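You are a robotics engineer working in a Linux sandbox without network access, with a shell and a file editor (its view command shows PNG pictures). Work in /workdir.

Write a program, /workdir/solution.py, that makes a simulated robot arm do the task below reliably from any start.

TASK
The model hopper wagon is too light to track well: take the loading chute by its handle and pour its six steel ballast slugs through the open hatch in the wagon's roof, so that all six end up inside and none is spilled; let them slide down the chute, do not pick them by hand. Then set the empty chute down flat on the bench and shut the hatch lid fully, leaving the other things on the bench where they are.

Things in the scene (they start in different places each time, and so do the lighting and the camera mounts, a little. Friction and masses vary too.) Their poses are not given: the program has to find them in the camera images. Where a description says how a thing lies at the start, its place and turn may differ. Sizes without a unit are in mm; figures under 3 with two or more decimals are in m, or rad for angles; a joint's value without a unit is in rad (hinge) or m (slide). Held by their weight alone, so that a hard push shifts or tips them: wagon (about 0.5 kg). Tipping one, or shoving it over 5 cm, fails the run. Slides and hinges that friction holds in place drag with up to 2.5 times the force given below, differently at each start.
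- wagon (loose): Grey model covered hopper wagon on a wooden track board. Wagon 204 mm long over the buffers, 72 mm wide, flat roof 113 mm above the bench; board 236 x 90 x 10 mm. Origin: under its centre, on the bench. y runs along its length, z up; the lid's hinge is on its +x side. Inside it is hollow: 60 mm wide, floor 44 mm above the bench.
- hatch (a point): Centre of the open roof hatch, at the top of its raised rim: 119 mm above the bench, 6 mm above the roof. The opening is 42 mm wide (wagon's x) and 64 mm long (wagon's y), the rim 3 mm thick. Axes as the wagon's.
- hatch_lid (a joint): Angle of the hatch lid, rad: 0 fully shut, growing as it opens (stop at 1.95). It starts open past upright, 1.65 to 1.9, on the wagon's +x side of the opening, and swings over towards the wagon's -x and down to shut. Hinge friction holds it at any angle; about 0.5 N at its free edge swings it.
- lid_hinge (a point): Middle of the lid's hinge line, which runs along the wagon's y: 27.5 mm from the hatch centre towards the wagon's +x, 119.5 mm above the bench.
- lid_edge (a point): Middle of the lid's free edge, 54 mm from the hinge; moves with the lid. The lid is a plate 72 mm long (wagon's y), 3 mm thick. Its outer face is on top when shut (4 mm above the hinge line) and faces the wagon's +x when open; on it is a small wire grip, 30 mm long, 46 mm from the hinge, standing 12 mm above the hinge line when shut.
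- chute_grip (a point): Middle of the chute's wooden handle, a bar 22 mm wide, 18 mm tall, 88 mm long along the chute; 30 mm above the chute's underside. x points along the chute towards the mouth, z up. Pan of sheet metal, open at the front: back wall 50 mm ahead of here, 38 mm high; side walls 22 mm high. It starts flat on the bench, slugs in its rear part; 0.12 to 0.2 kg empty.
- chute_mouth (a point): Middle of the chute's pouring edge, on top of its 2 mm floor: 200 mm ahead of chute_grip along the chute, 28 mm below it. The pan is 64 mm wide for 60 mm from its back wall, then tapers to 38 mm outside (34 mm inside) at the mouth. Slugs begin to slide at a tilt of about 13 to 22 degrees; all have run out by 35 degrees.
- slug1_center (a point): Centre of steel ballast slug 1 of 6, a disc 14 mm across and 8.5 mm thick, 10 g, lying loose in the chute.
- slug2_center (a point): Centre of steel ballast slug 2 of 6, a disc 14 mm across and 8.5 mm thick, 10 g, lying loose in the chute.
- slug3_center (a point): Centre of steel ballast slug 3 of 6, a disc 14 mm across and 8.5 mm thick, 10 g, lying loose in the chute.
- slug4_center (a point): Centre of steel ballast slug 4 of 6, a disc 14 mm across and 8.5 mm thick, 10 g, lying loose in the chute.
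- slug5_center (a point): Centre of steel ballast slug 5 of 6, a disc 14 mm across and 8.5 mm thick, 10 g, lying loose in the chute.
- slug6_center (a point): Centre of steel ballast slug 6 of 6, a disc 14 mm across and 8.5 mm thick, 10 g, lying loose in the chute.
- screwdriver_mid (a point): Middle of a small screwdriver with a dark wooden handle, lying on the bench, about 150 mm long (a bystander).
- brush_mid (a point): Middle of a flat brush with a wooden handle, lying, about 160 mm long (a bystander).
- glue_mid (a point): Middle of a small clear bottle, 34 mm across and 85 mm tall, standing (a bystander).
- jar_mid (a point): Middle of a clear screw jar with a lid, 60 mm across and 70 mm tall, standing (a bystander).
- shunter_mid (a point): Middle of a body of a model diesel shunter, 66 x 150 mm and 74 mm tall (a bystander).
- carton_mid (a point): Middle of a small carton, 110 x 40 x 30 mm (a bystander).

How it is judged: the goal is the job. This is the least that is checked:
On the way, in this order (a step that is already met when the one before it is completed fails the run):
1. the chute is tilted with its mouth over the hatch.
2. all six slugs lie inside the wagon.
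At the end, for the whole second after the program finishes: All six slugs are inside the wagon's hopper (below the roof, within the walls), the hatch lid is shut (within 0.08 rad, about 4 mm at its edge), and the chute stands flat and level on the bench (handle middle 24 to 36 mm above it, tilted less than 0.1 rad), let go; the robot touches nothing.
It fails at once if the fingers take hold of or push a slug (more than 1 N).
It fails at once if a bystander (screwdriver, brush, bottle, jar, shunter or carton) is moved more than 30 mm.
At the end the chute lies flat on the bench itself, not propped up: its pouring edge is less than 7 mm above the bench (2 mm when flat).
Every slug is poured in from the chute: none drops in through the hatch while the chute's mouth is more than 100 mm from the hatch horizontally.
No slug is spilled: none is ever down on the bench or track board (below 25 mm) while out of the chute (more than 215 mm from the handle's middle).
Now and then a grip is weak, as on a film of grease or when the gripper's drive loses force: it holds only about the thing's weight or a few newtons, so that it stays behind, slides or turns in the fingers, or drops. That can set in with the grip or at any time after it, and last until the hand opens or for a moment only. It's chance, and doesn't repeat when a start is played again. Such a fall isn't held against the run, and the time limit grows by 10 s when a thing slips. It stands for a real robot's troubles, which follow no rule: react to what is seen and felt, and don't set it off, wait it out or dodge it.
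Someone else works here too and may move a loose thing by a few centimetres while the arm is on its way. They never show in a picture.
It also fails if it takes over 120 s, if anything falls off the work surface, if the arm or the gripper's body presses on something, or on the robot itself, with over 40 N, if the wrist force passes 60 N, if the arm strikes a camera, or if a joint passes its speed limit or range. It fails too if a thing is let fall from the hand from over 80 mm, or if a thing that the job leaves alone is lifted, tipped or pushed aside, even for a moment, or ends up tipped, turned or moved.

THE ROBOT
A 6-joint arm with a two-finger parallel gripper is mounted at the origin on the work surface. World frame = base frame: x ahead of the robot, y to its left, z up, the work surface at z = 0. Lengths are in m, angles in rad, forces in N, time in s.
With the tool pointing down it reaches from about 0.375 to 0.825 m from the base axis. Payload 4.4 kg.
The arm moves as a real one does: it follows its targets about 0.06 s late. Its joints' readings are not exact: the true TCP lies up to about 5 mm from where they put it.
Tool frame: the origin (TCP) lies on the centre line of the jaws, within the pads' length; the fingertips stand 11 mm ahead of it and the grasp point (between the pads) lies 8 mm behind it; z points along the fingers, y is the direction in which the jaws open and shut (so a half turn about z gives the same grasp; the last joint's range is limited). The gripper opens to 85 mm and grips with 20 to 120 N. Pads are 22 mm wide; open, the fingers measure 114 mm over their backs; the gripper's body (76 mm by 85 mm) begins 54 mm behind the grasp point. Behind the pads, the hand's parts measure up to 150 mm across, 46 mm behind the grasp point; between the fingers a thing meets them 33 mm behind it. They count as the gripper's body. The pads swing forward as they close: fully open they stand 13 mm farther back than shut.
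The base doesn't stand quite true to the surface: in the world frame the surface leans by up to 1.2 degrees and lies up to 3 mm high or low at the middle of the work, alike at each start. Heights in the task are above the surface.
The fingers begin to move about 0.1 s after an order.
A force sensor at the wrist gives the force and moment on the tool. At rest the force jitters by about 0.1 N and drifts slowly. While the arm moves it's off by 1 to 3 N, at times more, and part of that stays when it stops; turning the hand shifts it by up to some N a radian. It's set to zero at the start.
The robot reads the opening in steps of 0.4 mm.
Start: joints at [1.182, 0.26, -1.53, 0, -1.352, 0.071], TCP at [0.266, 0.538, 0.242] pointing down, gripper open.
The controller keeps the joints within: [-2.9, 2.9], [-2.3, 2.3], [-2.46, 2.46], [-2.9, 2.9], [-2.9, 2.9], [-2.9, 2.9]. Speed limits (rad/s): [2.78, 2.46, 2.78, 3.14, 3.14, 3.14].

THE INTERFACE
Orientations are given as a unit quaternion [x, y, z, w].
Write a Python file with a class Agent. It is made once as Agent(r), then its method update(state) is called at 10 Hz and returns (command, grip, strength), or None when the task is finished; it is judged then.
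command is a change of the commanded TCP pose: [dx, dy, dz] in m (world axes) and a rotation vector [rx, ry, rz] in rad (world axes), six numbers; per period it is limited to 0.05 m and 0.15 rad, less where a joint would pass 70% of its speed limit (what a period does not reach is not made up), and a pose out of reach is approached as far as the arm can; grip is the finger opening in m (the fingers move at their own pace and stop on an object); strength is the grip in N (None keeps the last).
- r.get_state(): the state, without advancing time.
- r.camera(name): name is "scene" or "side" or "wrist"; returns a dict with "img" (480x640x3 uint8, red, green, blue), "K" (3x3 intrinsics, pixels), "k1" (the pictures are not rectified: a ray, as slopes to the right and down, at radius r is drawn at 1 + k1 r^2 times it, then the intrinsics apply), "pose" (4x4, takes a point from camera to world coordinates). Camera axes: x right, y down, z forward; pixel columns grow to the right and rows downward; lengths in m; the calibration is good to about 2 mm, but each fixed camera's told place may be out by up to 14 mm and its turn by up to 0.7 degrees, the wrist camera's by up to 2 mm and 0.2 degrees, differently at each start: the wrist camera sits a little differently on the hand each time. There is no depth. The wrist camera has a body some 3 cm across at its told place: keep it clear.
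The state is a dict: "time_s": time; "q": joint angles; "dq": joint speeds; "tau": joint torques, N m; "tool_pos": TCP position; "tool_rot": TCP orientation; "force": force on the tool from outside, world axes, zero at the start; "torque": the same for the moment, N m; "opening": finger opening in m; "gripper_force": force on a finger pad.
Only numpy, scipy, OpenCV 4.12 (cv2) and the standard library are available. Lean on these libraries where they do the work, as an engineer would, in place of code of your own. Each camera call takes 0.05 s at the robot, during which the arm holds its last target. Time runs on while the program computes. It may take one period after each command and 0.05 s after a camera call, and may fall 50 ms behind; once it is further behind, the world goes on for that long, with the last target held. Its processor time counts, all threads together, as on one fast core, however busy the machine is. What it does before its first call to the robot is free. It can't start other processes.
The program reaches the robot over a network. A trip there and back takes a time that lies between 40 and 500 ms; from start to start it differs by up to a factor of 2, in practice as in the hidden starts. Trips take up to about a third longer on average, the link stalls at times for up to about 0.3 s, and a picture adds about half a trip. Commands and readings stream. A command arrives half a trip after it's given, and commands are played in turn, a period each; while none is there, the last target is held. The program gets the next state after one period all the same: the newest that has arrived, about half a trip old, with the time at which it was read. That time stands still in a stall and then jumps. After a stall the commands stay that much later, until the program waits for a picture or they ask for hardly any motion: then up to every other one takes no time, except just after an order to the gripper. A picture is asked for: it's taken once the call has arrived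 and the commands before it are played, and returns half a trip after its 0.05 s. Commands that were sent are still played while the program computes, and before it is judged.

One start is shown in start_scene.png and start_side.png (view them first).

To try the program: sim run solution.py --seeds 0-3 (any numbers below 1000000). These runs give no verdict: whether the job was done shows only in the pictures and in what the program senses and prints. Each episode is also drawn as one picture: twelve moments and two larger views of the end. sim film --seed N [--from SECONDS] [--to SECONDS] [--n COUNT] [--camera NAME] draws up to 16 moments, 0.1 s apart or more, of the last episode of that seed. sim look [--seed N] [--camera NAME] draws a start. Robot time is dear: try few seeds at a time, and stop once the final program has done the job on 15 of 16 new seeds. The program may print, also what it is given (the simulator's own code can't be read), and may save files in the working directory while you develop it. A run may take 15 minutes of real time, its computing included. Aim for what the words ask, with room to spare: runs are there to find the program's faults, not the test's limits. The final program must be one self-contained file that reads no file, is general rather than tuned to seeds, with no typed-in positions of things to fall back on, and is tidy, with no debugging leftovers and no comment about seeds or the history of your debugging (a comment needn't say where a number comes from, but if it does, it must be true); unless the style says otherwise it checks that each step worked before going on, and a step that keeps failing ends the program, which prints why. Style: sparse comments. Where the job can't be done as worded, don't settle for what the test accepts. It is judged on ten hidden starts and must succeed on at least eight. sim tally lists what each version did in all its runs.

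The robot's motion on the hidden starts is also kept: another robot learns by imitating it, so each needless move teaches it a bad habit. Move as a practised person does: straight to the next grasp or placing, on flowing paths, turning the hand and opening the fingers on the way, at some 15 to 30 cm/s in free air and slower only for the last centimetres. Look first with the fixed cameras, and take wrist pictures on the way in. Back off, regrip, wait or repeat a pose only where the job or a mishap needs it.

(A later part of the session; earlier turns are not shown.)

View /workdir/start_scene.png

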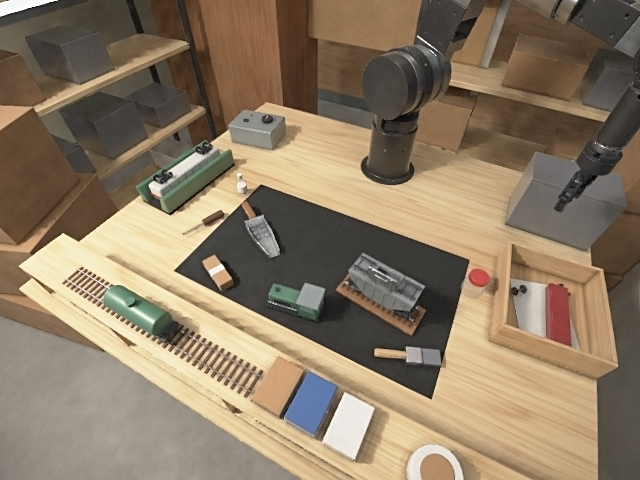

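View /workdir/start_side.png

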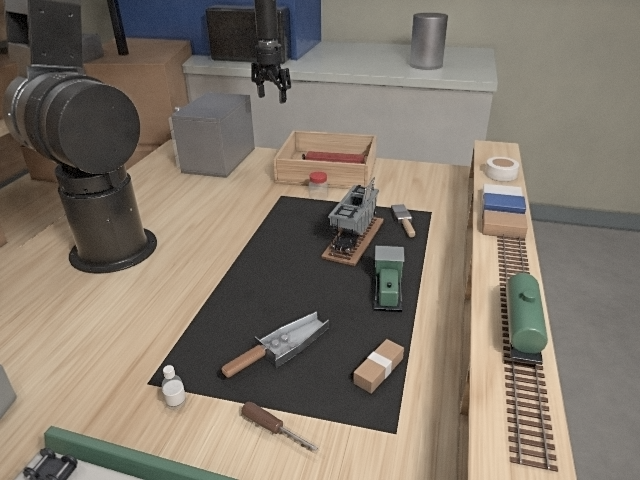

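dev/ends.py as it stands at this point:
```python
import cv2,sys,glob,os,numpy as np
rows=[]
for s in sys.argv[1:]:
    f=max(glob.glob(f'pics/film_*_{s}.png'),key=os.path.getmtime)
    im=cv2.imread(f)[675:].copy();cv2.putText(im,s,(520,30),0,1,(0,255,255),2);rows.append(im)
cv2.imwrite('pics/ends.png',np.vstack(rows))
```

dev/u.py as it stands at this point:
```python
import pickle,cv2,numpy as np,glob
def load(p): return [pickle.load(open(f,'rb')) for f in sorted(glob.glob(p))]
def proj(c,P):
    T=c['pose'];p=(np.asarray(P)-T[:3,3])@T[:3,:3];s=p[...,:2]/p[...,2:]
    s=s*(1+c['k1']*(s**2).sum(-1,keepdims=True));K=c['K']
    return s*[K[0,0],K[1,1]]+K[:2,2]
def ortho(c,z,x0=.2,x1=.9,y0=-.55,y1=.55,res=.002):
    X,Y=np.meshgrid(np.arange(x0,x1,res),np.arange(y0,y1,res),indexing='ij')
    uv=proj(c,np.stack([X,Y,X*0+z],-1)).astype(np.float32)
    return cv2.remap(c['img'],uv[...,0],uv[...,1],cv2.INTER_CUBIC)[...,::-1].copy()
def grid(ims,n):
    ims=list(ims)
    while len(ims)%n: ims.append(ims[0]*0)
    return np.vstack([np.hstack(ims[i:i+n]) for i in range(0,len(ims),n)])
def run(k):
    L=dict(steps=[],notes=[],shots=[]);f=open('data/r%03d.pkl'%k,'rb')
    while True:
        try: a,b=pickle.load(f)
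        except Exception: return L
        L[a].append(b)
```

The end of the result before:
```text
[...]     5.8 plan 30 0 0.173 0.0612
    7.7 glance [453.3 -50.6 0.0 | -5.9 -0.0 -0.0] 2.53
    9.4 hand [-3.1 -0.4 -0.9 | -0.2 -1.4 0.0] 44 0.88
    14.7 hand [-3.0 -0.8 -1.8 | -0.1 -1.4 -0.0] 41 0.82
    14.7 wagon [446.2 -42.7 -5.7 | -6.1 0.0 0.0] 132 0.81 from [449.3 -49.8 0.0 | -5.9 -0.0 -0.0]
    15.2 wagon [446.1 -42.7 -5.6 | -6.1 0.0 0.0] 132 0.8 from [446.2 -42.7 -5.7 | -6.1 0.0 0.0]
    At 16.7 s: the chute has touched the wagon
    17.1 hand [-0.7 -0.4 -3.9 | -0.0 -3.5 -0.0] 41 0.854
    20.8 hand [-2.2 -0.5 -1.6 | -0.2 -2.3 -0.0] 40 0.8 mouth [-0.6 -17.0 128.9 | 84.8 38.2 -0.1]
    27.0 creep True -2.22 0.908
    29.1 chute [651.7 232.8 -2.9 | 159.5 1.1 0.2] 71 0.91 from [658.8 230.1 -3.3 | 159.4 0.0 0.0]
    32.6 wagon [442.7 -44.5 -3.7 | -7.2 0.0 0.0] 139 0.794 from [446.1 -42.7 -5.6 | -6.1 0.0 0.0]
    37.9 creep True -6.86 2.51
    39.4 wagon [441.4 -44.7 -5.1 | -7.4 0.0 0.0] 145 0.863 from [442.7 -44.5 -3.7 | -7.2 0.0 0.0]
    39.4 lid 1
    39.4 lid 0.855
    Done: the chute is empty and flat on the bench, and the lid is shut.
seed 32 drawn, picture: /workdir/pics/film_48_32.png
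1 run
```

```bash
cd /workdir; sim run solution.py --seeds 100-103; python3 dev/ends.py 100 101 102 103
```

View /workdir/pics/ends.png

```text
seed 100: ran (35.58 s, 2.25 s of it while the program computed)
  peaks (forces smoothed over 0.04 s; joint_speed as a share of its limit): {'wrist_N': 17.54, 'joint_speed': 0.35}
  printed:
    Done: the chute is empty and flat on the bench, and the lid is shut.
seed 101: ran (37.59 s, 2.45 s of it while the program computed)
  peaks (forces smoothed over 0.04 s; joint_speed as a share of its limit): {'wrist_N': 19.44, 'joint_speed': 0.32}
  printed:
    Done: the chute is empty and flat on the bench, and the lid is shut.
seed 102: ran (41.06 s, 1.98 s of it while the program computed)
  peaks (forces smoothed over 0.04 s; joint_speed as a share of its limit): {'wrist_N': 16.53, 'joint_speed': 0.25}; upsets: ['wagon was moved 26 mm at 3.2 s']
  printed:
    At 13.8 s: the chute's mouth has slipped by 23 mm
    Done: the chute is empty and flat on the bench, and the lid is shut.
seed 103: ran (47.88 s, 2.63 s of it while the program computed)
  peaks (forces smoothed over 0.04 s; joint_speed as a share of its limit): {'wrist_N': 19.93, 'joint_speed': 0.52}; upsets: ['wagon was moved 18 mm at 12.2 s']
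  printed:
    Done: the chute is empty and flat on the bench, and the lid is shut.
seed 100 drawn, picture: /workdir/pics/film_52_100.png
seed 101 drawn, picture: /workdir/pics/film_52_101.png
seed 102 drawn, picture: /workdir/pics/film_52_102.png
seed 103 drawn, picture: /workdir/pics/film_52_103.png
4 run
```

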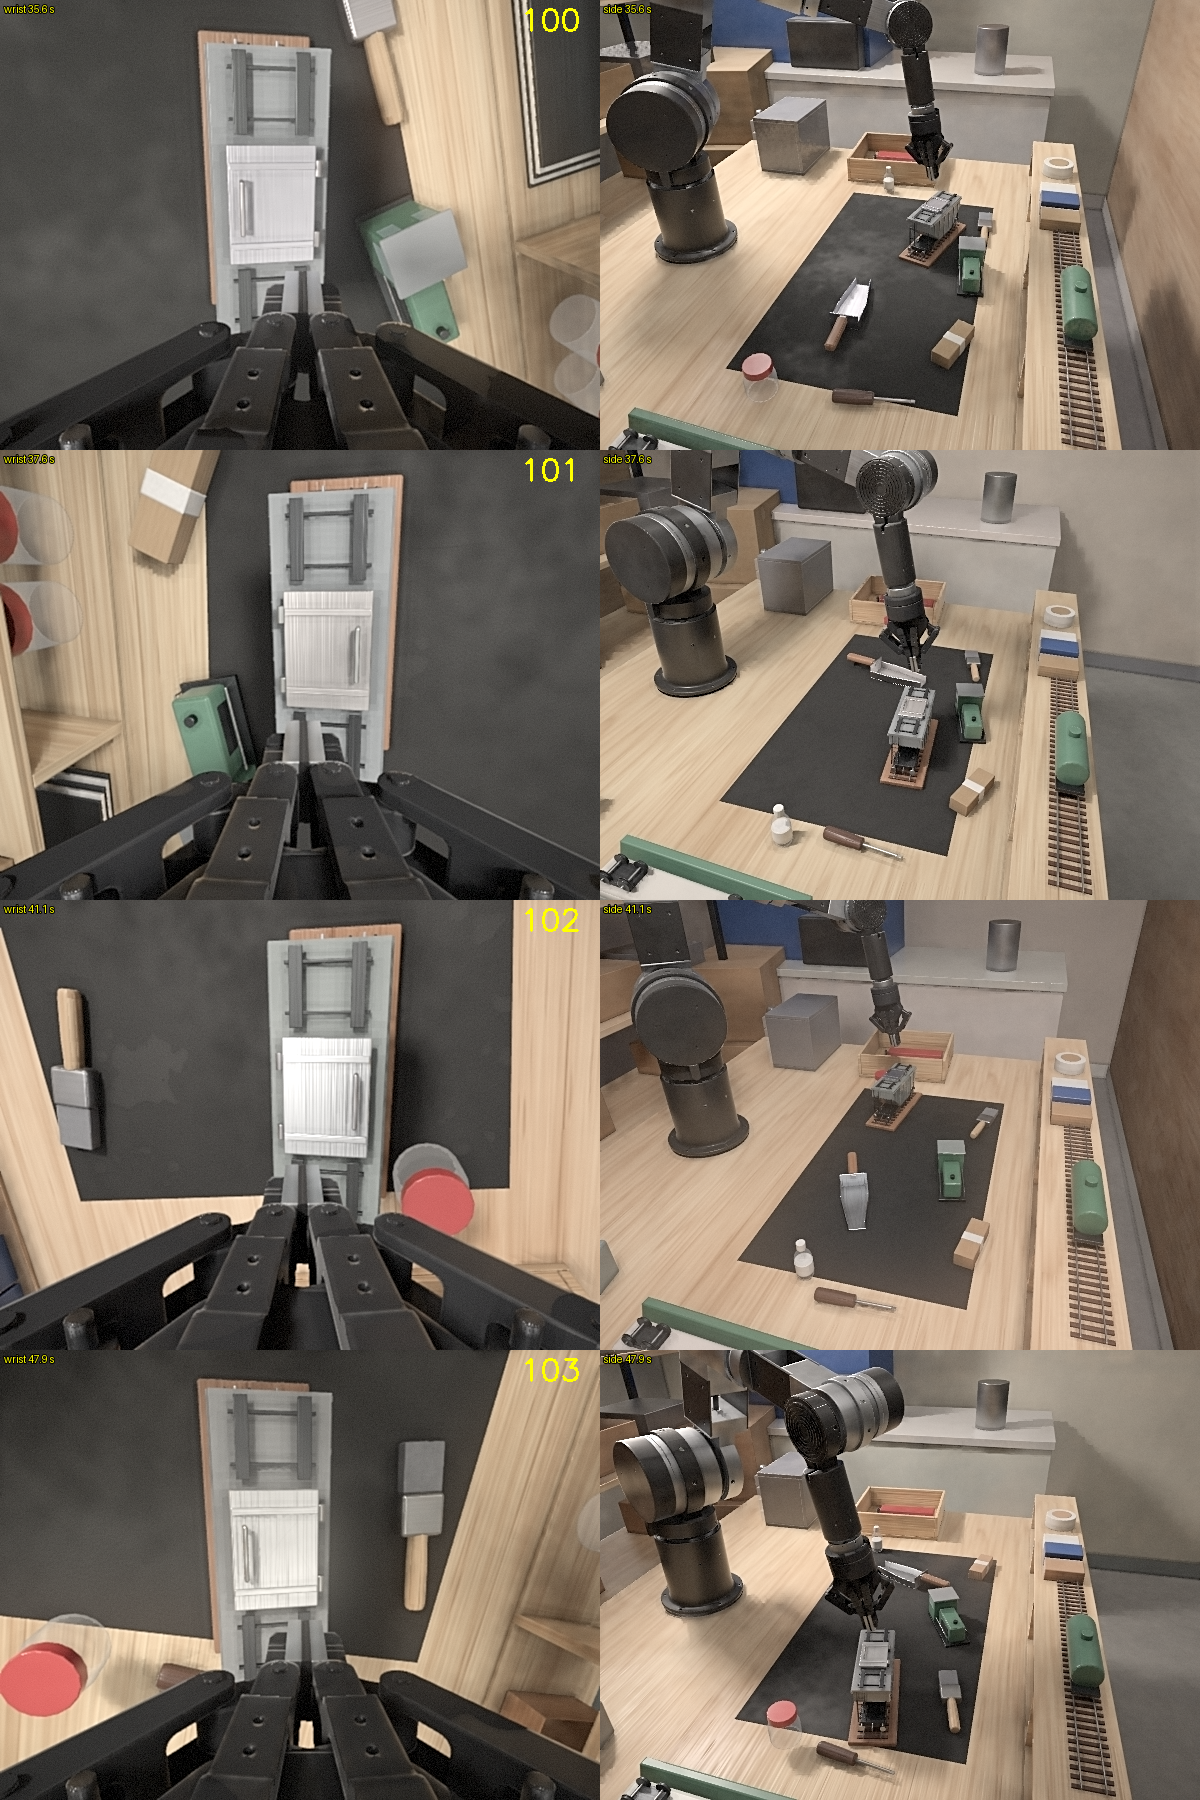

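```bash
cd /workdir; sim run solution.py --seeds 104-107; python3 dev/ends.py 104 105 106 107
```

View /workdir/pics/ends.png

```text
seed 104: ran (34.48 s, 2.11 s of it while the program computed)
  peaks (forces smoothed over 0.04 s; joint_speed as a share of its limit): {'wrist_N': 16.84, 'joint_speed': 0.33}
  printed:
    Done: the chute is empty and flat on the bench, and the lid is shut.
seed 105: ran (36.76 s, 2.42 s of it while the program computed)
  peaks (forces smoothed over 0.04 s; joint_speed as a share of its limit): {'wrist_N': 13.97, 'joint_speed': 0.33}
  printed:
    Done: the chute is empty and flat on the bench, and the lid is shut.
seed 106: ran (40.59 s, 2.15 s of it while the program computed)
  peaks (forces smoothed over 0.04 s; joint_speed as a share of its limit): {'wrist_N': 18.91, 'joint_speed': 0.36}
  printed:
    Done: the chute is empty and flat on the bench, and the lid is shut.
seed 107: ran (37.81 s, 2.48 s of it while the program computed)
  peaks (forces smoothed over 0.04 s; joint_speed as a share of its limit): {'wrist_N': 18.38, 'joint_speed': 0.29}
  printed:
    Done: the chute is empty and flat on the bench, and the lid is shut.
seed 104 drawn, picture: /workdir/pics/film_56_104.png
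seed 105 drawn, picture: /workdir/pics/film_56_105.png
seed 106 drawn, picture: /workdir/pics/film_56_106.png
seed 107 drawn, picture: /workdir/pics/film_56_107.png
4 run
```

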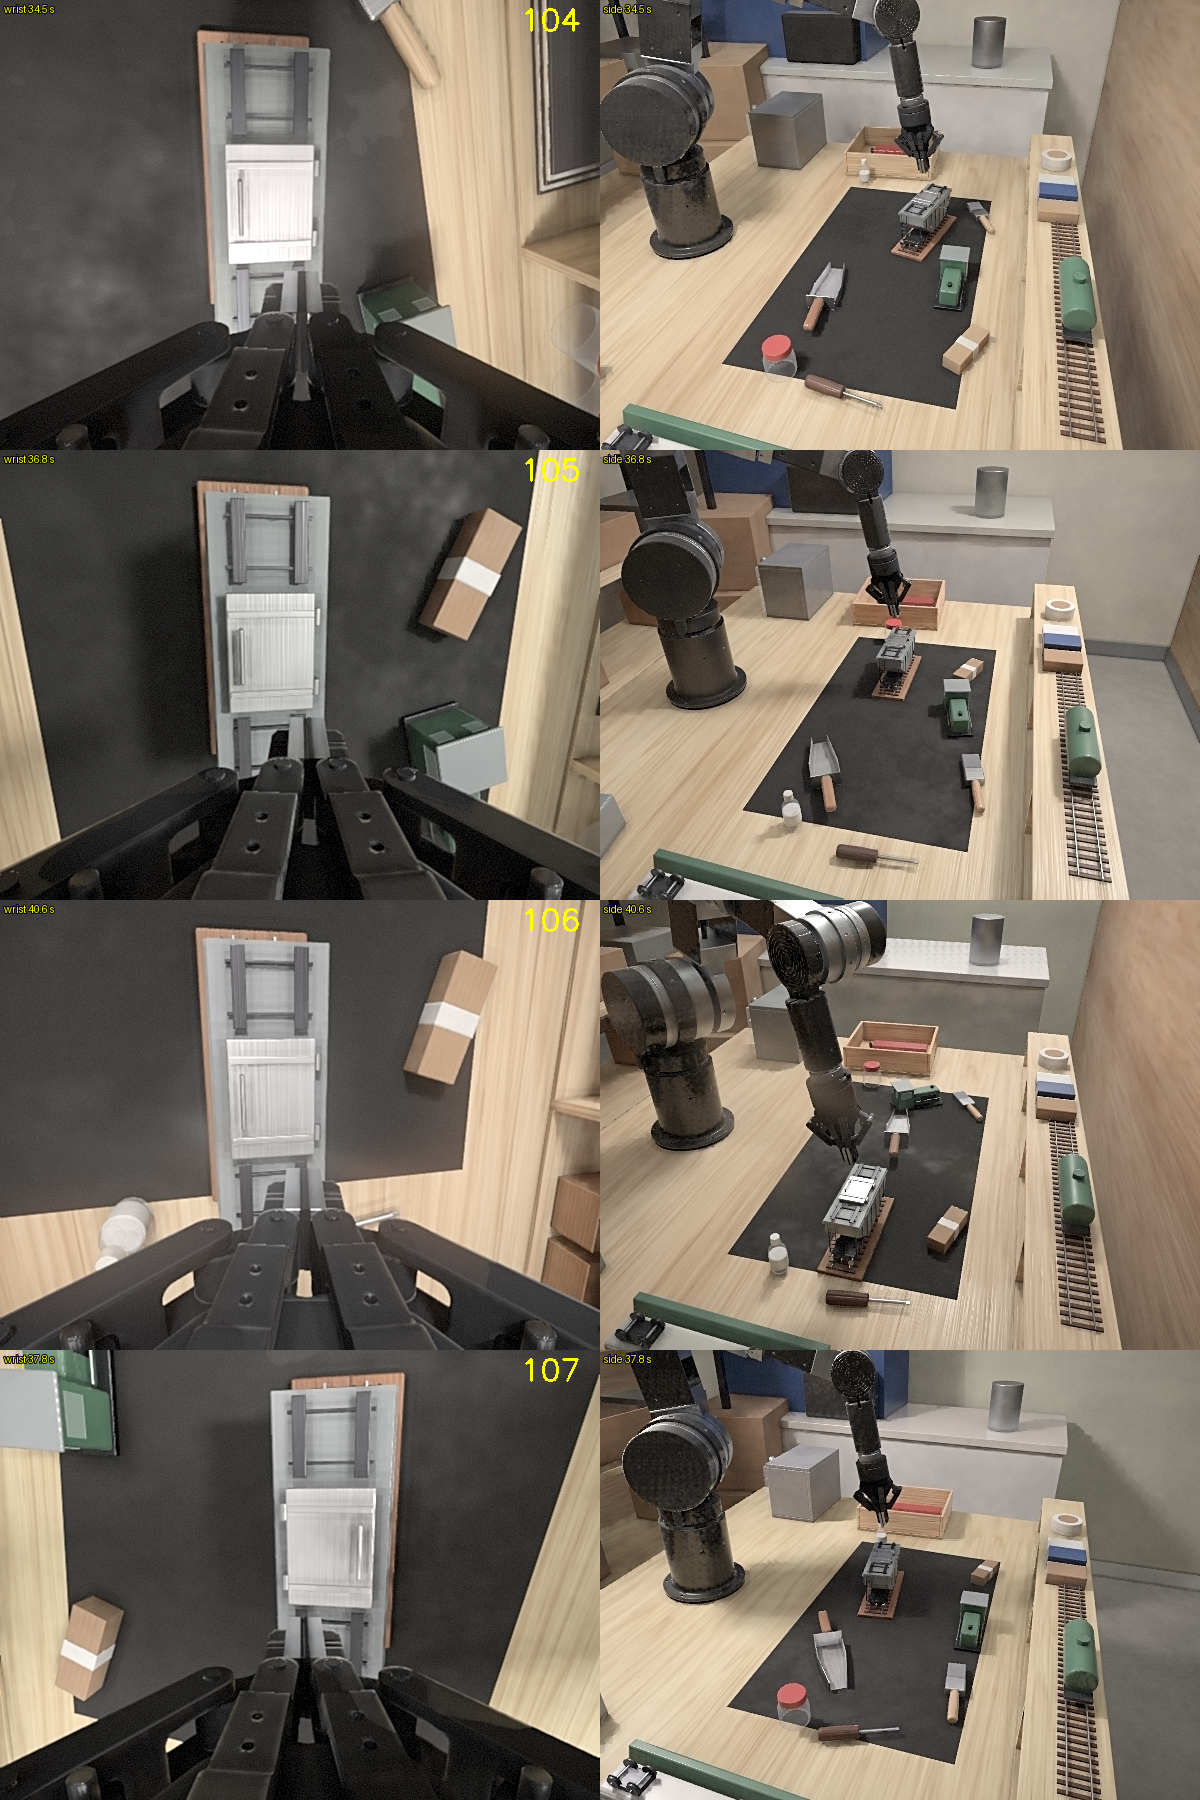

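```bash
cd /workdir; sim run solution.py --seeds 108-111; python3 dev/ends.py 108 109 110 111
```

View /workdir/pics/ends.png

```text
seed 108: ran (37.34 s, 2.98 s of it while the program computed)
  peaks (forces smoothed over 0.04 s; joint_speed as a share of its limit): {'wrist_N': 26.88, 'joint_speed': 0.48}; upsets: ['wagon was moved 27 mm at 3.9 s']
  printed:
    Done: the chute is empty and flat on the bench, and the lid is shut.
seed 109: ran (36.25 s, 2.12 s of it while the program computed)
  peaks (forces smoothed over 0.04 s; joint_speed as a share of its limit): {'wrist_N': 17.67, 'joint_speed': 0.35}
  printed:
    Done: the chute is empty and flat on the bench, and the lid is shut.
seed 110: ran (35.39 s, 2.02 s of it while the program computed)
  peaks (forces smoothed over 0.04 s; joint_speed as a share of its limit): {'wrist_N': 36.82, 'joint_speed': 0.44}
  printed:
    Done: the chute is empty and flat on the bench, and the lid is shut.
seed 111: ran (36.77 s, 2.94 s of it while the program computed)
  peaks (forces smoothed over 0.04 s; joint_speed as a share of its limit): {'wrist_N': 22.02, 'joint_speed': 0.24}
  printed:
    Done: the chute is empty and flat on the bench, and the lid is shut.
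seed 108 drawn, picture: /workdir/pics/film_60_108.png
seed 109 drawn, picture: /workdir/pics/film_60_109.png
seed 110 drawn, picture: /workdir/pics/film_60_110.png
seed 111 drawn, picture: /workdir/pics/film_60_111.png
4 run
```

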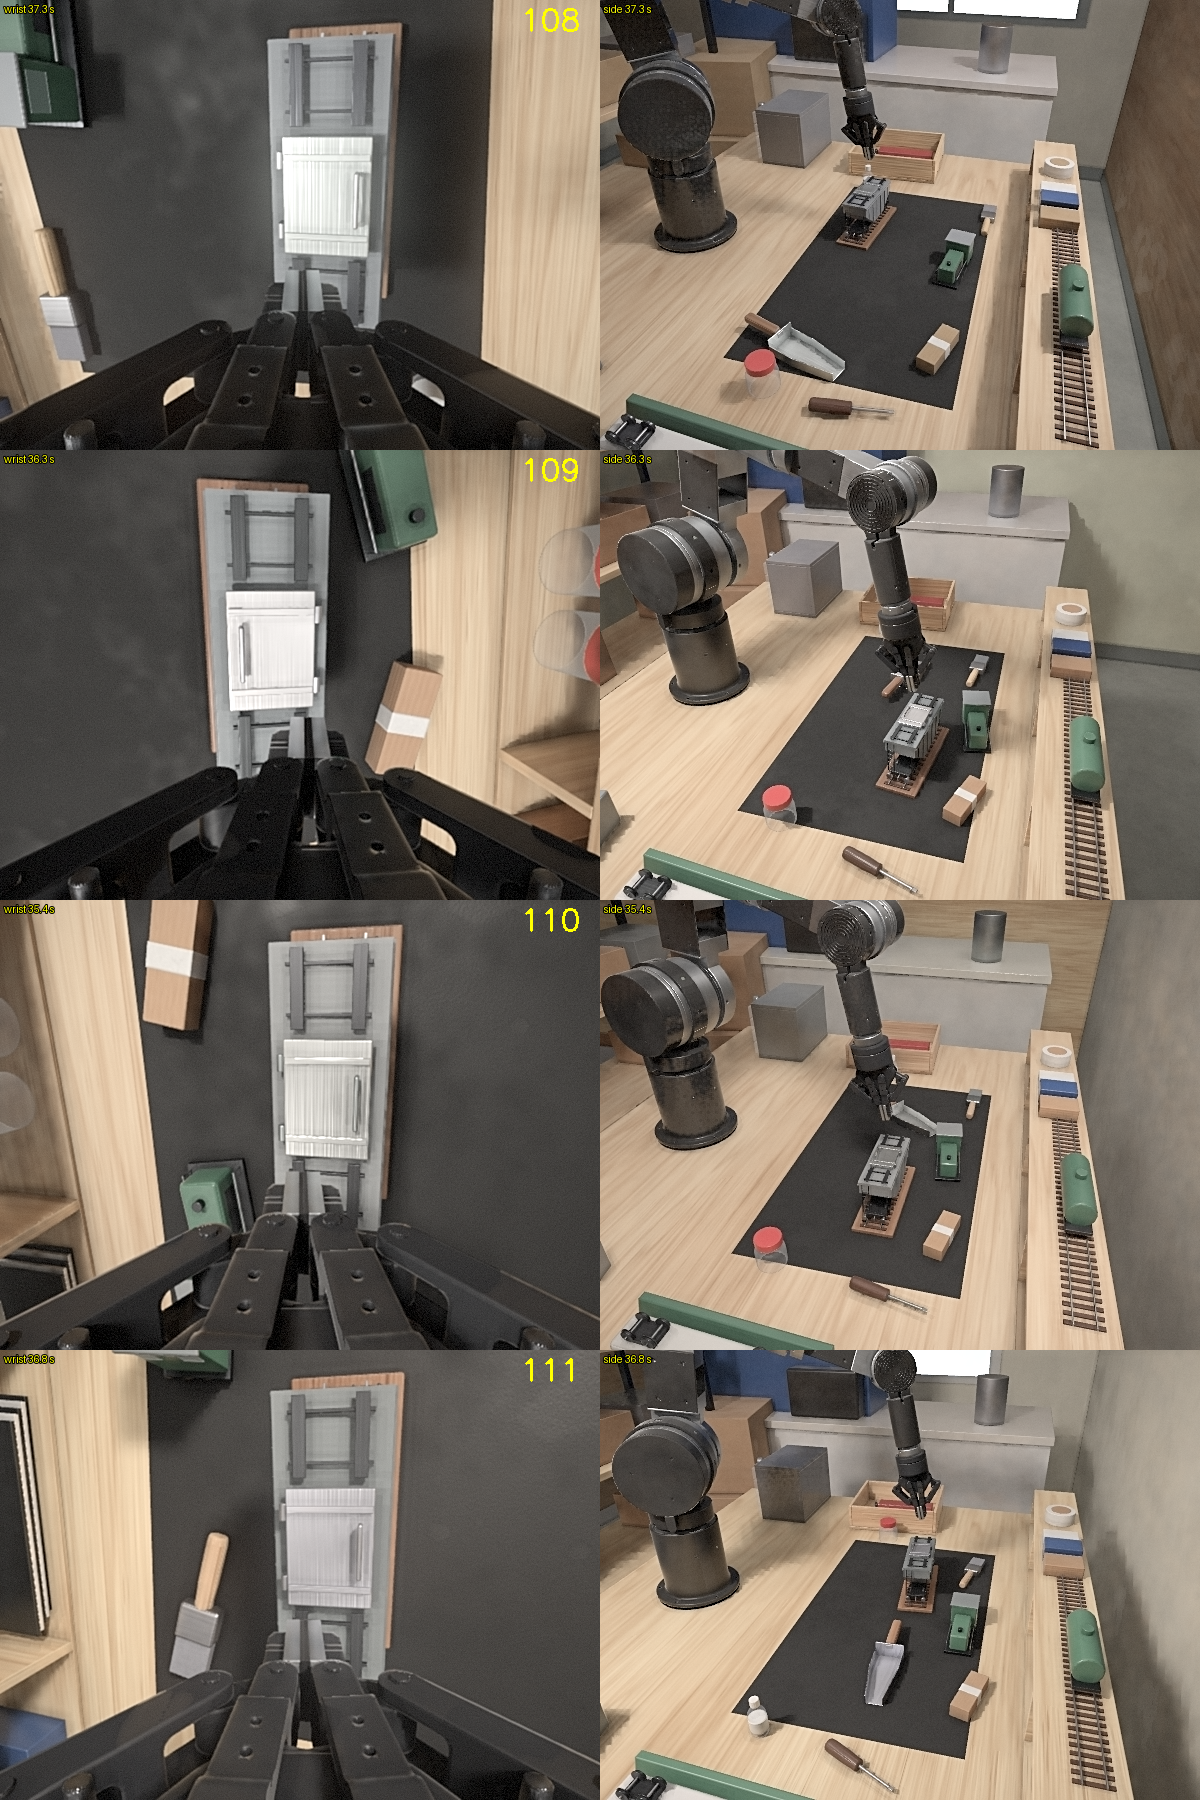

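```bash
cd /workdir; sim run dev/dev.py --seeds 110; cd dev; python3 - <<'E'
import os;os.chdir('/workdir')
import sys;sys.path.insert(0,'dev')
from u import *
np.set_printoptions(precision=1,suppress=True)
L=run(30)
for st,p,o in L['steps']:
    if np.linalg.norm(st['force'])>6: print('%.2f'%st['time_s'],p[:3]*1e3,st['tool_pos']*1e3,st['force'],st['opening'],st['gripper_force'])
E
```

```text
seed 110: ran (35.36 s, 1.98 s of it while the program computed)
  peaks (forces smoothed over 0.04 s; joint_speed as a share of its limit): {'wrist_N': 36.13, 'joint_speed': 0.45}
  printed:
    log 30
    0.0 plan 38 0 0.217 0.101
    4.9 chute [477.9 227.4 -3.8 | -32.2 -0.6 0.0] 65 0.985 from [490.0 235.0 0.0 | -32.0 0.0 0.0]
    4.9 plan 38 0 0.217 0.101
    6.6 glance [578.7 -153.6 -0.0 | 0.1 0.0 0.0] 2.88
    8.5 hand [0.1 -0.8 -0.5 | 0.2 -0.7 0.2] 63 0.955
    11.2 hand [0.7 -0.9 -1.5 | 0.3 -0.8 0.3] 62 0.939
    11.2 wagon [582.9 -160.2 0.9 | -0.4 0.0 0.0] 153 0.743 from [578.8 -154.0 -0.0 | 0.1 0.0 0.0]
    11.9 wagon [582.9 -160.1 0.9 | -0.4 0.0 0.0] 157 0.762 from [582.9 -160.2 0.9 | -0.4 0.0 0.0]
    17.1 hand [-0.5 -0.8 -0.2 | -0.0 0.3 0.2] 59 0.868 mouth [-1.8 17.5 129.4 | -85.4 38.0 -0.2]
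    21.2 creep True -2.59 1.13
    23.2 chute [478.0 226.9 -4.3 | -32.3 -0.7 0.0] 70 0.972 from [477.6 227.6 -3.6 | -32.2 0.0 0.0]
    26.3 wagon [580.4 -160.1 0.2 | -0.5 0.0 0.0] 167 0.884 from [582.9 -160.1 0.9 | -0.4 0.0 0.0]
    32.2 creep True -7.11 3.25
    33.8 wagon [579.8 -159.6 -1.8 | 0.2 0.0 0.0] 136 0.795 from [580.4 -160.1 0.2 | -0.5 0.0 0.0]
    33.8 lid 1
    33.8 lid 0.984
    Done: the chute is empty and flat on the bench, and the lid is shut.
seed 110 drawn, picture: /workdir/pics/film_61_110.png
1 run
7.28 [497.  215.4  22. ] [496.7 215.2  21.3] [-9.4  0.5 11.1] 0.020332 107.1757972240448
7.38 [497.  215.4  25.4] [496.8 215.2  21.3] [-9.3  0.1 10.6] 0.020332 107.09465503692627
7.49 [497.  215.4  31.1] [496.7 215.2  21.3] [-9.2 -0.1 10.5] 0.020332 107.09503412246704
7.58 [497.  215.4  36.8] [496.8 215.2  21.3] [-9.1 -0.3 10.6] 0.020332 107.09585666656494
7.69 [497.  215.4  40.2] [496.8 215.2  21.3] [-9.1 -0.1 10.4] 0.020332 107.09611415863037
7.78 [497.  215.4  41.1] [496.8 215.2  21.3] [-8.4 -0.5  9.1] 0.020332 107.04116106033325
9.82 [491.4  86.1 156.6] [493.6 186.  150. ] [-5.3  1.8 -2.5] 0.020332 107.54179000854492
10.32 [473.9   3.1 160.7] [488.9  88.6 157.4] [-5.2  2.1 -2.3] 0.020332 107.53635048866272
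10.38 [472.9  -0.5 160.9] [486.9  74.2 158.3] [-6.   1.2 -2.8] 0.020332 107.53616094589233
10.52 [472.6  -1.3 161. ] [481.9  46.1 159.9] [-6.5  1.8 -3. ] 0.020332 107.53267049789429
10.61 [473.1  -1.1 161. ] [478.2  28.9 160.7] [-6.2  2.5 -2.4] 0.020332 107.53014206886292
12.12 [475.2  -0.3 161.2] [473.   -0.9 161.5] [-5.3  2.8 -2.7] 0.020332 107.53350734710693
12.26 [479.9   1.6 161.6] [473.   -0.9 161.5] [-5.4  2.7 -2.6] 0.020332 107.53395080566406
12.35 [487.8   4.7 162.2] [473.   -0.9 161.5] [-5.5  2.9 -2.7] 0.020332 107.533518075943
12.41 [498.5   8.9 163.1] [473.   -0.9 161.5] [-5.5  2.6 -2.5] 0.020332 107.53395795822144
12.48 [510.7  13.7 164.1] [473.   -0.9 161.5] [-5.3  2.9 -2.7] 0.020332 107.53337860107422
12.57 [523.2  18.6 165.1] [473.5  -0.8 161.7] [-5.4  2.8 -2.7] 0.020332 107.53518462181091
12.73 [535.3  23.1 166.2] [479.    1.1 163.1] [-5.8  2.7 -2.8] 0.020332 107.53039956092834
12.83 [546.2  26.7 167.2] [486.7   3.9 164.3] [-5.9  2.5 -2.4] 0.020332 107.51407384872437
12.93 [555.3  29.  168.5] [498.3   8.5 164.8] [-5.1  3.  -2.4] 0.020332 107.52283930778503
13.02 [561.8  29.7 170.3] [508.6  12.5 165.5] [-5.7  2.7 -2.9] 0.020332 107.52438426017761
13.25 [568.   28.1 176.4] [537.5  23.3 167.2] [-5.7  2.3 -2.9] 0.020332 107.52334356307983
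13.36 [568.8  26.6 180.3] [549.1  27.  167.8] [-5.7  3.  -2.7] 0.020332 107.51955986022949
13.46 [569.1  25.2 184.4] [557.4  29.  168.6] [-5.2  3.2 -2.1] 0.020332 107.51106262207031
13.56 [569.2  23.8 188.2] [561.8  29.5 168.5] [-5.   3.5 -2.8] 0.020332 107.51991391181946
13.62 [569.3  22.5 191.7] [563.7  29.  168.5] [-5.5  3.4 -2.7] 0.020332 107.52735614776611
13.72 [569.4  21.3 195. ] [566.1  27.7 171.4] [-5.9  2.9 -3. ] 0.020332 107.52508163452148
13.78 [569.5  20.  198.2] [567.   27.1 174.2] [-5.6  3.2 -2.5] 0.020332 107.51874446868896
13.94 [569.6  18.7 201.3] [569.   25.  185.7] [-6.1  2.9 -1.8] 0.020332 107.50271558761597
14.03 [569.7  17.3 204.4] [569.6  24.1 190.4] [-5.1  2.9 -2.3] 0.020332 107.49510526657104
14.13 [569.9  15.8 207.5] [569.8  22.8 194.1] [-5.4  2.9 -2.8] 0.020332 107.49446511268616
14.13 [570.   14.3 210.6] [569.8  22.8 194.1] [-5.4  2.9 -2.8] 0.020332 107.49446511268616
14.35 [570.1  12.8 213.6] [569.2  20.1 197.9] [-5.3  2.8 -2.5] 0.020332 107.49623894691467
14.45 [570.2  11.2 216.6] [569.3  18.8 200.8] [-5.9  3.  -2.3] 0.020332 107.49329566955566
14.56 [570.4   9.5 219.6] [569.7  17.4 204.9] [-5.5  2.8 -2.2] 0.020332 107.48691201210022
14.64 [570.5   7.8 222.5] [570.2  16.2 208.2] [-5.1  3.5 -2.5] 0.020332 107.48263835906982
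14.73 [570.7   6.  225.4] [570.6  15.1 211.1] [-5.5  3.2 -2.3] 0.020332 107.48010277748108
14.80 [570.8   4.1 228.3] [570.8  14.2 212.9] [-5.4  3.1 -2.6] 0.020332 107.48088240623474
14.96 [571.    2.3 231.1] [571.8  11.8 217.2] [-5.4  3.  -2.6] 0.020332 107.47821092605591
15.04 [571.1   0.3 233.9] [572.4  10.5 219.6] [-5.3  3.2 -2.1] 0.020332 107.50139236450195
15.13 [571.3  -1.7 236.6] [571.7   8.6 222.5] [-5.7  2.9 -1.9] 0.020332 107.48669028282166
15.26 [571.5  -3.8 239.4] [571.5   6.2 226.3] [-5.5  3.5 -2.4] 0.020332 107.50654220581055
15.33 [571.6  -5.9 242.1] [571.4   4.8 228.4] [-6.2  3.2 -2.3] 0.020332 107.51010060310364
15.43 [571.8  -8.  244.7] [571.4   2.9 231.3] [-5.4  2.9 -1.9] 0.020332 107.57227063179016
15.48 [572.  -10.2 247.3] [571.4   1.9 232.7] [-6.3  2.9 -1.8] 0.020332 110.38085460662842
15.65 [572.2 -12.5 249.8] [571.6  -1.5 237.3] [-5.7  3.1 -1.6] 0.020332 117.83568978309631
15.68 [572.3 -14.7 252.3] [571.6  -2.  238. ] [-5.4  3.2 -1.4] 0.020332 117.85367131233215
15.78 [572.5 -16.6 254.4] [571.7  -4.  240.7] [-6.   3.2 -1.6] 0.020332 117.98349022865295
15.93 [572.6 -18.  255.9] [571.9  -7.4 244.9] [-5.8  3.  -1.8] 0.020332 117.9925274848938
16.04 [572.7 -18.9 256.9] [572.1  -9.8 247.7] [-5.7  2.8 -1.7] 0.020332 118.00392866134644
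16.12 [572.7 -19.3 257.3] [572.2 -11.5 249.6] [-5.5  3.1 -1.6] 0.020332 118.01637053489685
16.32 [572.7 -19.4 257.4] [572.8 -16.  254.7] [-5.6  3.1 -1.2] 0.020332 118.04081082344055
16.46 [572.7 -19.4 257.4] [573.1 -18.3 257.5] [-5.4  2.6 -1.2] 0.020332 118.05371761322021
16.53 [572.7 -19.  257.3] [573.2 -19.  258.4] [-5.6  2.9 -1.2] 0.020332 118.05761933326721
17.22 [572.6 -17.6 256.6] [573.  -19.  258.9] [-5.5  3.1 -1.1] 0.020332 118.0669105052948
17.32 [572.3 -14.3 255.1] [573.  -19.  258.9] [-5.5  2.9 -1.2] 0.020332 118.06697130203247
17.39 [571.5  -9.  252. ] [573.  -19.  258.9] [-5.4  3.1 -1.2] 0.020332 118.06718945503235
17.48 [569.8  -2.1 246.8] [573.  -19.  258.9] [-5.5  2.9 -1.3] 0.020332 118.06744337081909
17.57 [567.    5.3 239.1] [573.  -19.  258.9] [-5.4  2.9 -1.4] 0.020332 118.06735396385193
17.82 [558.5  20.3 218.1] [574.7 -16.4 258.8] [-5.7  2.6 -0.5] 0.020332 118.16107749938965
18.00 [549.1  44.  197.4] [571.7  -4.5 250.2] [-5.1  3.5 -2.3] 0.020332 118.18450927734375
18.11 [544.6  62.6 189.3] [568.9   4.6 245.4] [-5.4  3.7 -0.6] 0.020332 118.20766568183899
18.21 [539.7  85.1 182.4] [565.6  13.4 237.7] [-5.5  2.5 -0.4] 0.020332 118.217214345932
18.27 [534.  109.8 176.2] [563.8  19.8 230. ] [-6.   3.5 -0.6] 0.020332 118.21826219558716
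18.38 [527.3 134.7 170.2] [559.7  30.1 216. ] [-5.8  2.2 -1.1] 0.020332 118.21311235427856
18.50 [519.8 158.6 163.8] [551.6  45.3 199.1] [-5.9  1.9 -2.2] 0.020332 118.19629669189453
18.69 [505.8 196.6 144.2] [541.   82.3 178.6] [-5.1  2.5 -2.9] 0.020332 118.07905912399292
18.81 [501.3 207.7 128.2] [534.  110.4 171.4] [-5.4  0.8 -2.9] 0.020332 118.11938524246216
18.88 [498.8 213.5 108.6] [529.3 129.3 168.9] [-5.   1.3 -3. ] 0.020332 118.1641674041748
19.02 [497.9 215.6  88. ] [520.2 161.9 163.9] [-6.2  1.2 -1.5] 0.020332 118.17331910133362
19.22 [497.7 215.9  55.2] [506.9 199.7 146.7] [-5.6  0.6 -2.3] 0.020332 118.17800045013428
19.68 [497.7 215.9  28.1] [498.5 219.3  62.1] [-5.3 -0.2 -3. ] 0.020332 118.1385862827301
21.62 [497.7 215.9  26.5] [497.5 215.6  24.2] [-6.  -0.2  1.1] 0.020332 118.19308161735535
24.41 [567.6 114.1 196.8] [505.5 209.  179.4] [-6.2  1.2  0.7] 0.0 0.0
24.77 [611.5  18.7 202.7] [551.4 146.9 203.8] [-6.2  0.6  0.6] 0.0 0.0
25.41 [ 651.2 -123.2  211.7] [622.5  -4.6 212.2] [-5.5  2.4 -0.6] 0.0 0.0
25.49 [ 653.3 -133.3  212.3] [629.4 -26.1 213.6] [-5.5  3.2 -1.1] 0.0 0.0
25.60 [ 654.1 -137.6  212.6] [637.6 -54.5 215.4] [-5.5  3.  -0.3] 0.0 0.0
25.70 [ 654.3 -138.6  212.7] [644.4 -80.2 217.2] [-6.9  2.6 -1.2] 0.0 0.0
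25.80 [ 654.3 -138.5  212.3] [ 650.1 -103.4  218.5] [-5.8  2.7  0.2] 0.0 0.0
26.49 [ 654.3 -138.2  210.7] [ 655.  -136.7  214.9] [-5.6  3.5 -0. ] 0.0 0.0
26.62 [ 654.2 -137.4  207.1] [ 654.5 -137.6  213.5] [-5.6  3.3 -0.2] 0.0 0.0
26.73 [ 654.1 -136.2  201. ] [ 654.3 -138.1  212.9] [-5.4  3.4  0. ] 0.0 0.0
26.81 [ 653.7 -134.6  193.3] [ 654.2 -138.2  212.9] [-5.5  3.6 -0.3] 0.0 0.0
26.93 [ 652.5 -133.   185.6] [ 654.6 -138.2  212.9] [-5.6  3.4  0.1] 0.0 0.0
27.23 [ 640.9 -130.7  174.9] [ 651.7 -136.   195.7] [-6.1  3.8 -0.7] 0.0 0.0
27.32 [ 635.1 -130.6  174.7] [ 654.4 -135.6  192.3] [-5.6  3.3 -0. ] 0.0 0.0
27.42 [ 629.1 -130.5  174.7] [ 652.3 -134.3  185.2] [-5.6  3.3 -0.6] 0.0 0.0
27.52 [ 623.1 -130.5  174.7] [ 647.9 -132.9  178.7] [-5.3  3.7 -1. ] 0.0 0.0
27.57 [ 617.2 -130.4  174.6] [ 645.7 -132.3  176.6] [-5.7  3.5 -1.1] 0.0 0.0
27.57 [ 611.3 -130.3  174.1] [ 645.7 -132.3  176.6] [-5.7  3.5 -1.1] 0.0 0.0
27.57 [ 605.5 -130.3  173. ] [ 645.7 -132.3  176.6] [-5.7  3.5 -1.1] 0.0 0.0
28.00 [ 594.8 -130.2  168.4] [ 628.5 -129.1  177.6] [-5.3  3.1 -0.7] -0.0 1.1515289521923933e-06
28.12 [ 590.1 -130.1  164.9] [ 626.5 -129.2  176.5] [-0.6 11.2 24.9] -0.0 9.117114543914795
28.31 [ 582.5 -130.1  156.1] [ 612.5 -129.2  173.8] [-4.9  3.5  0.8] -0.0 0.4899003985337913
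28.60 [ 576.6 -130.   143.1] [ 596.2 -130.1  170.3] [-4.8  4.3 -0.6] -0.0 0.41130610272375634
28.70 [ 576.  -130.   140.9] [ 591.3 -129.9  166.8] [-5.5  3.   0.8] -0.0 0.4998324194457382
28.80 [ 575.8 -130.   140. ] [ 586.8 -129.8  162.3] [-5.4  3.4  1.4] -0.0 0.5054807919077575
28.87 [ 575.8 -130.   139.8] [ 584.2 -129.8  159. ] [-6.   3.1  1.2] -0.0 0.5875224104966037
28.98 [ 575.8 -130.   139.8] [ 580.7 -129.8  153.6] [-5.9  3.2  1.3] -0.0 0.6385544457589276
29.12 [ 575.8 -130.   139.8] [ 577.7 -129.7  147.2] [-6.   3.   1.3] 0.0 0.614848383993376
29.23 [ 575.8 -130.   139.8] [ 576.7 -129.7  144.3] [-6.5  3.4  1.2] 0.0 0.5842732626479119
29.32 [ 575.8 -130.   139.8] [ 576.5 -129.8  143.2] [-6.5  3.6  1.1] 0.0 0.5722603866888676
29.39 [ 575.8 -130.   139.8] [ 576.6 -129.8  142.9] [-6.5  3.5  0.9] 0.0 0.5623955157352611
29.45 [ 575.8 -130.   139.8] [ 576.8 -129.8  142.8] [-6.5  3.7  0.8] 0.0 0.5706113472115248
29.61 [ 575.8 -130.   139.8] [ 576.6 -129.8  142.2] [-6.3  3.4  1.1] 0.0 0.5731792227015831
29.73 [ 575.8 -130.   139.3] [ 576.3 -129.8  141.1] [-5.8  2.8  0.6] 0.0 0.5432656181801576
30.22 [ 575.8 -130.   138. ] [ 576.1 -129.7  140.3] [-6.1  3.4  0.3] 0.0 0.3237821908987826
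30.32 [ 575.8 -130.   138. ] [ 576.6 -129.8  140.3] [-5.6  3.5 -0.1] 0.0 0.07432454221998341
30.98 [ 575.8 -130.   135.7] [ 575.9 -129.7  138. ] [-5.4  3.8 -0.5] 0.0 0.09816817666433053
31.03 [ 575.8 -130.   135.7] [ 576.2 -129.8  138.1] [-5.5  3.6 -0.7] 0.0 0.005921173492424714
31.22 [ 575.8 -130.   135.2] [ 576.4 -129.9  137.4] [-6.8  3.7  0.7] 0.0 0.5948112842452247
31.32 [ 575.8 -130.   134.7] [ 576.2 -129.8  136.6] [-5.4  3.1  0.6] 0.0 0.5457567451230716
31.88 [ 575.8 -130.   133.5] [ 576.3 -129.5  135.8] [-5.8  3.4 -0.1] 0.0 0.15153116539295297
31.98 [ 575.8 -130.   133.2] [ 576.4 -129.5  135.4] [-6.7  4.   0.7] 0.0 0.5916325614089146
32.12 [ 575.8 -130.   132.7] [ 575.9 -129.5  133.8] [-3.5  2.7  4.5] -0.0 2.612045273417607
32.23 [ 575.8 -130.1  133.8] [ 575.9 -129.5  133.6] [-3.5  2.8  7. ] -0.0 3.7474063178524375
32.28 [ 575.8 -130.6  138.2] [ 575.9 -129.5  133.6] [-3.6  2.9  7.1] -0.0 3.758803722448647
32.42 [ 575.8 -131.5  147.1] [ 575.9 -129.5  133.6] [-3.6  2.9  7. ] -0.0 3.75723305856809
32.50 [ 575.7 -132.7  159.3] [ 575.9 -129.5  133.6] [-3.6  2.9  6.9] -0.0 3.7567287893034518
32.58 [ 575.7 -134.   172.6] [ 575.9 -129.5  133.6] [-3.6  3.   7.1] -0.0 3.7572517711669207
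32.67 [ 575.7 -135.3  185.9] [ 576.1 -129.5  133.6] [-7.2  4.4  7.3] -0.0 3.83511875057593
32.81 [ 575.7 -136.6  198.1] [ 576.  -129.8  133.6] [-6.7  8.9  7.4] -0.0 3.9972340897656977
32.91 [ 575.6 -137.5  207. ] [ 572.5 -129.9  134.3] [-1.7  5.6  7.1] -0.0 4.070344143547118
33.02 [ 575.6 -137.9  211.4] [ 568.2 -130.5  142. ] [-6.9  3.5 -1.7] 0.0 0.0
33.12 [ 575.6 -138.   212.5] [ 570.8 -132.3  159.7] [-4.9  3.3 -1.5] 0.0 0.0
```

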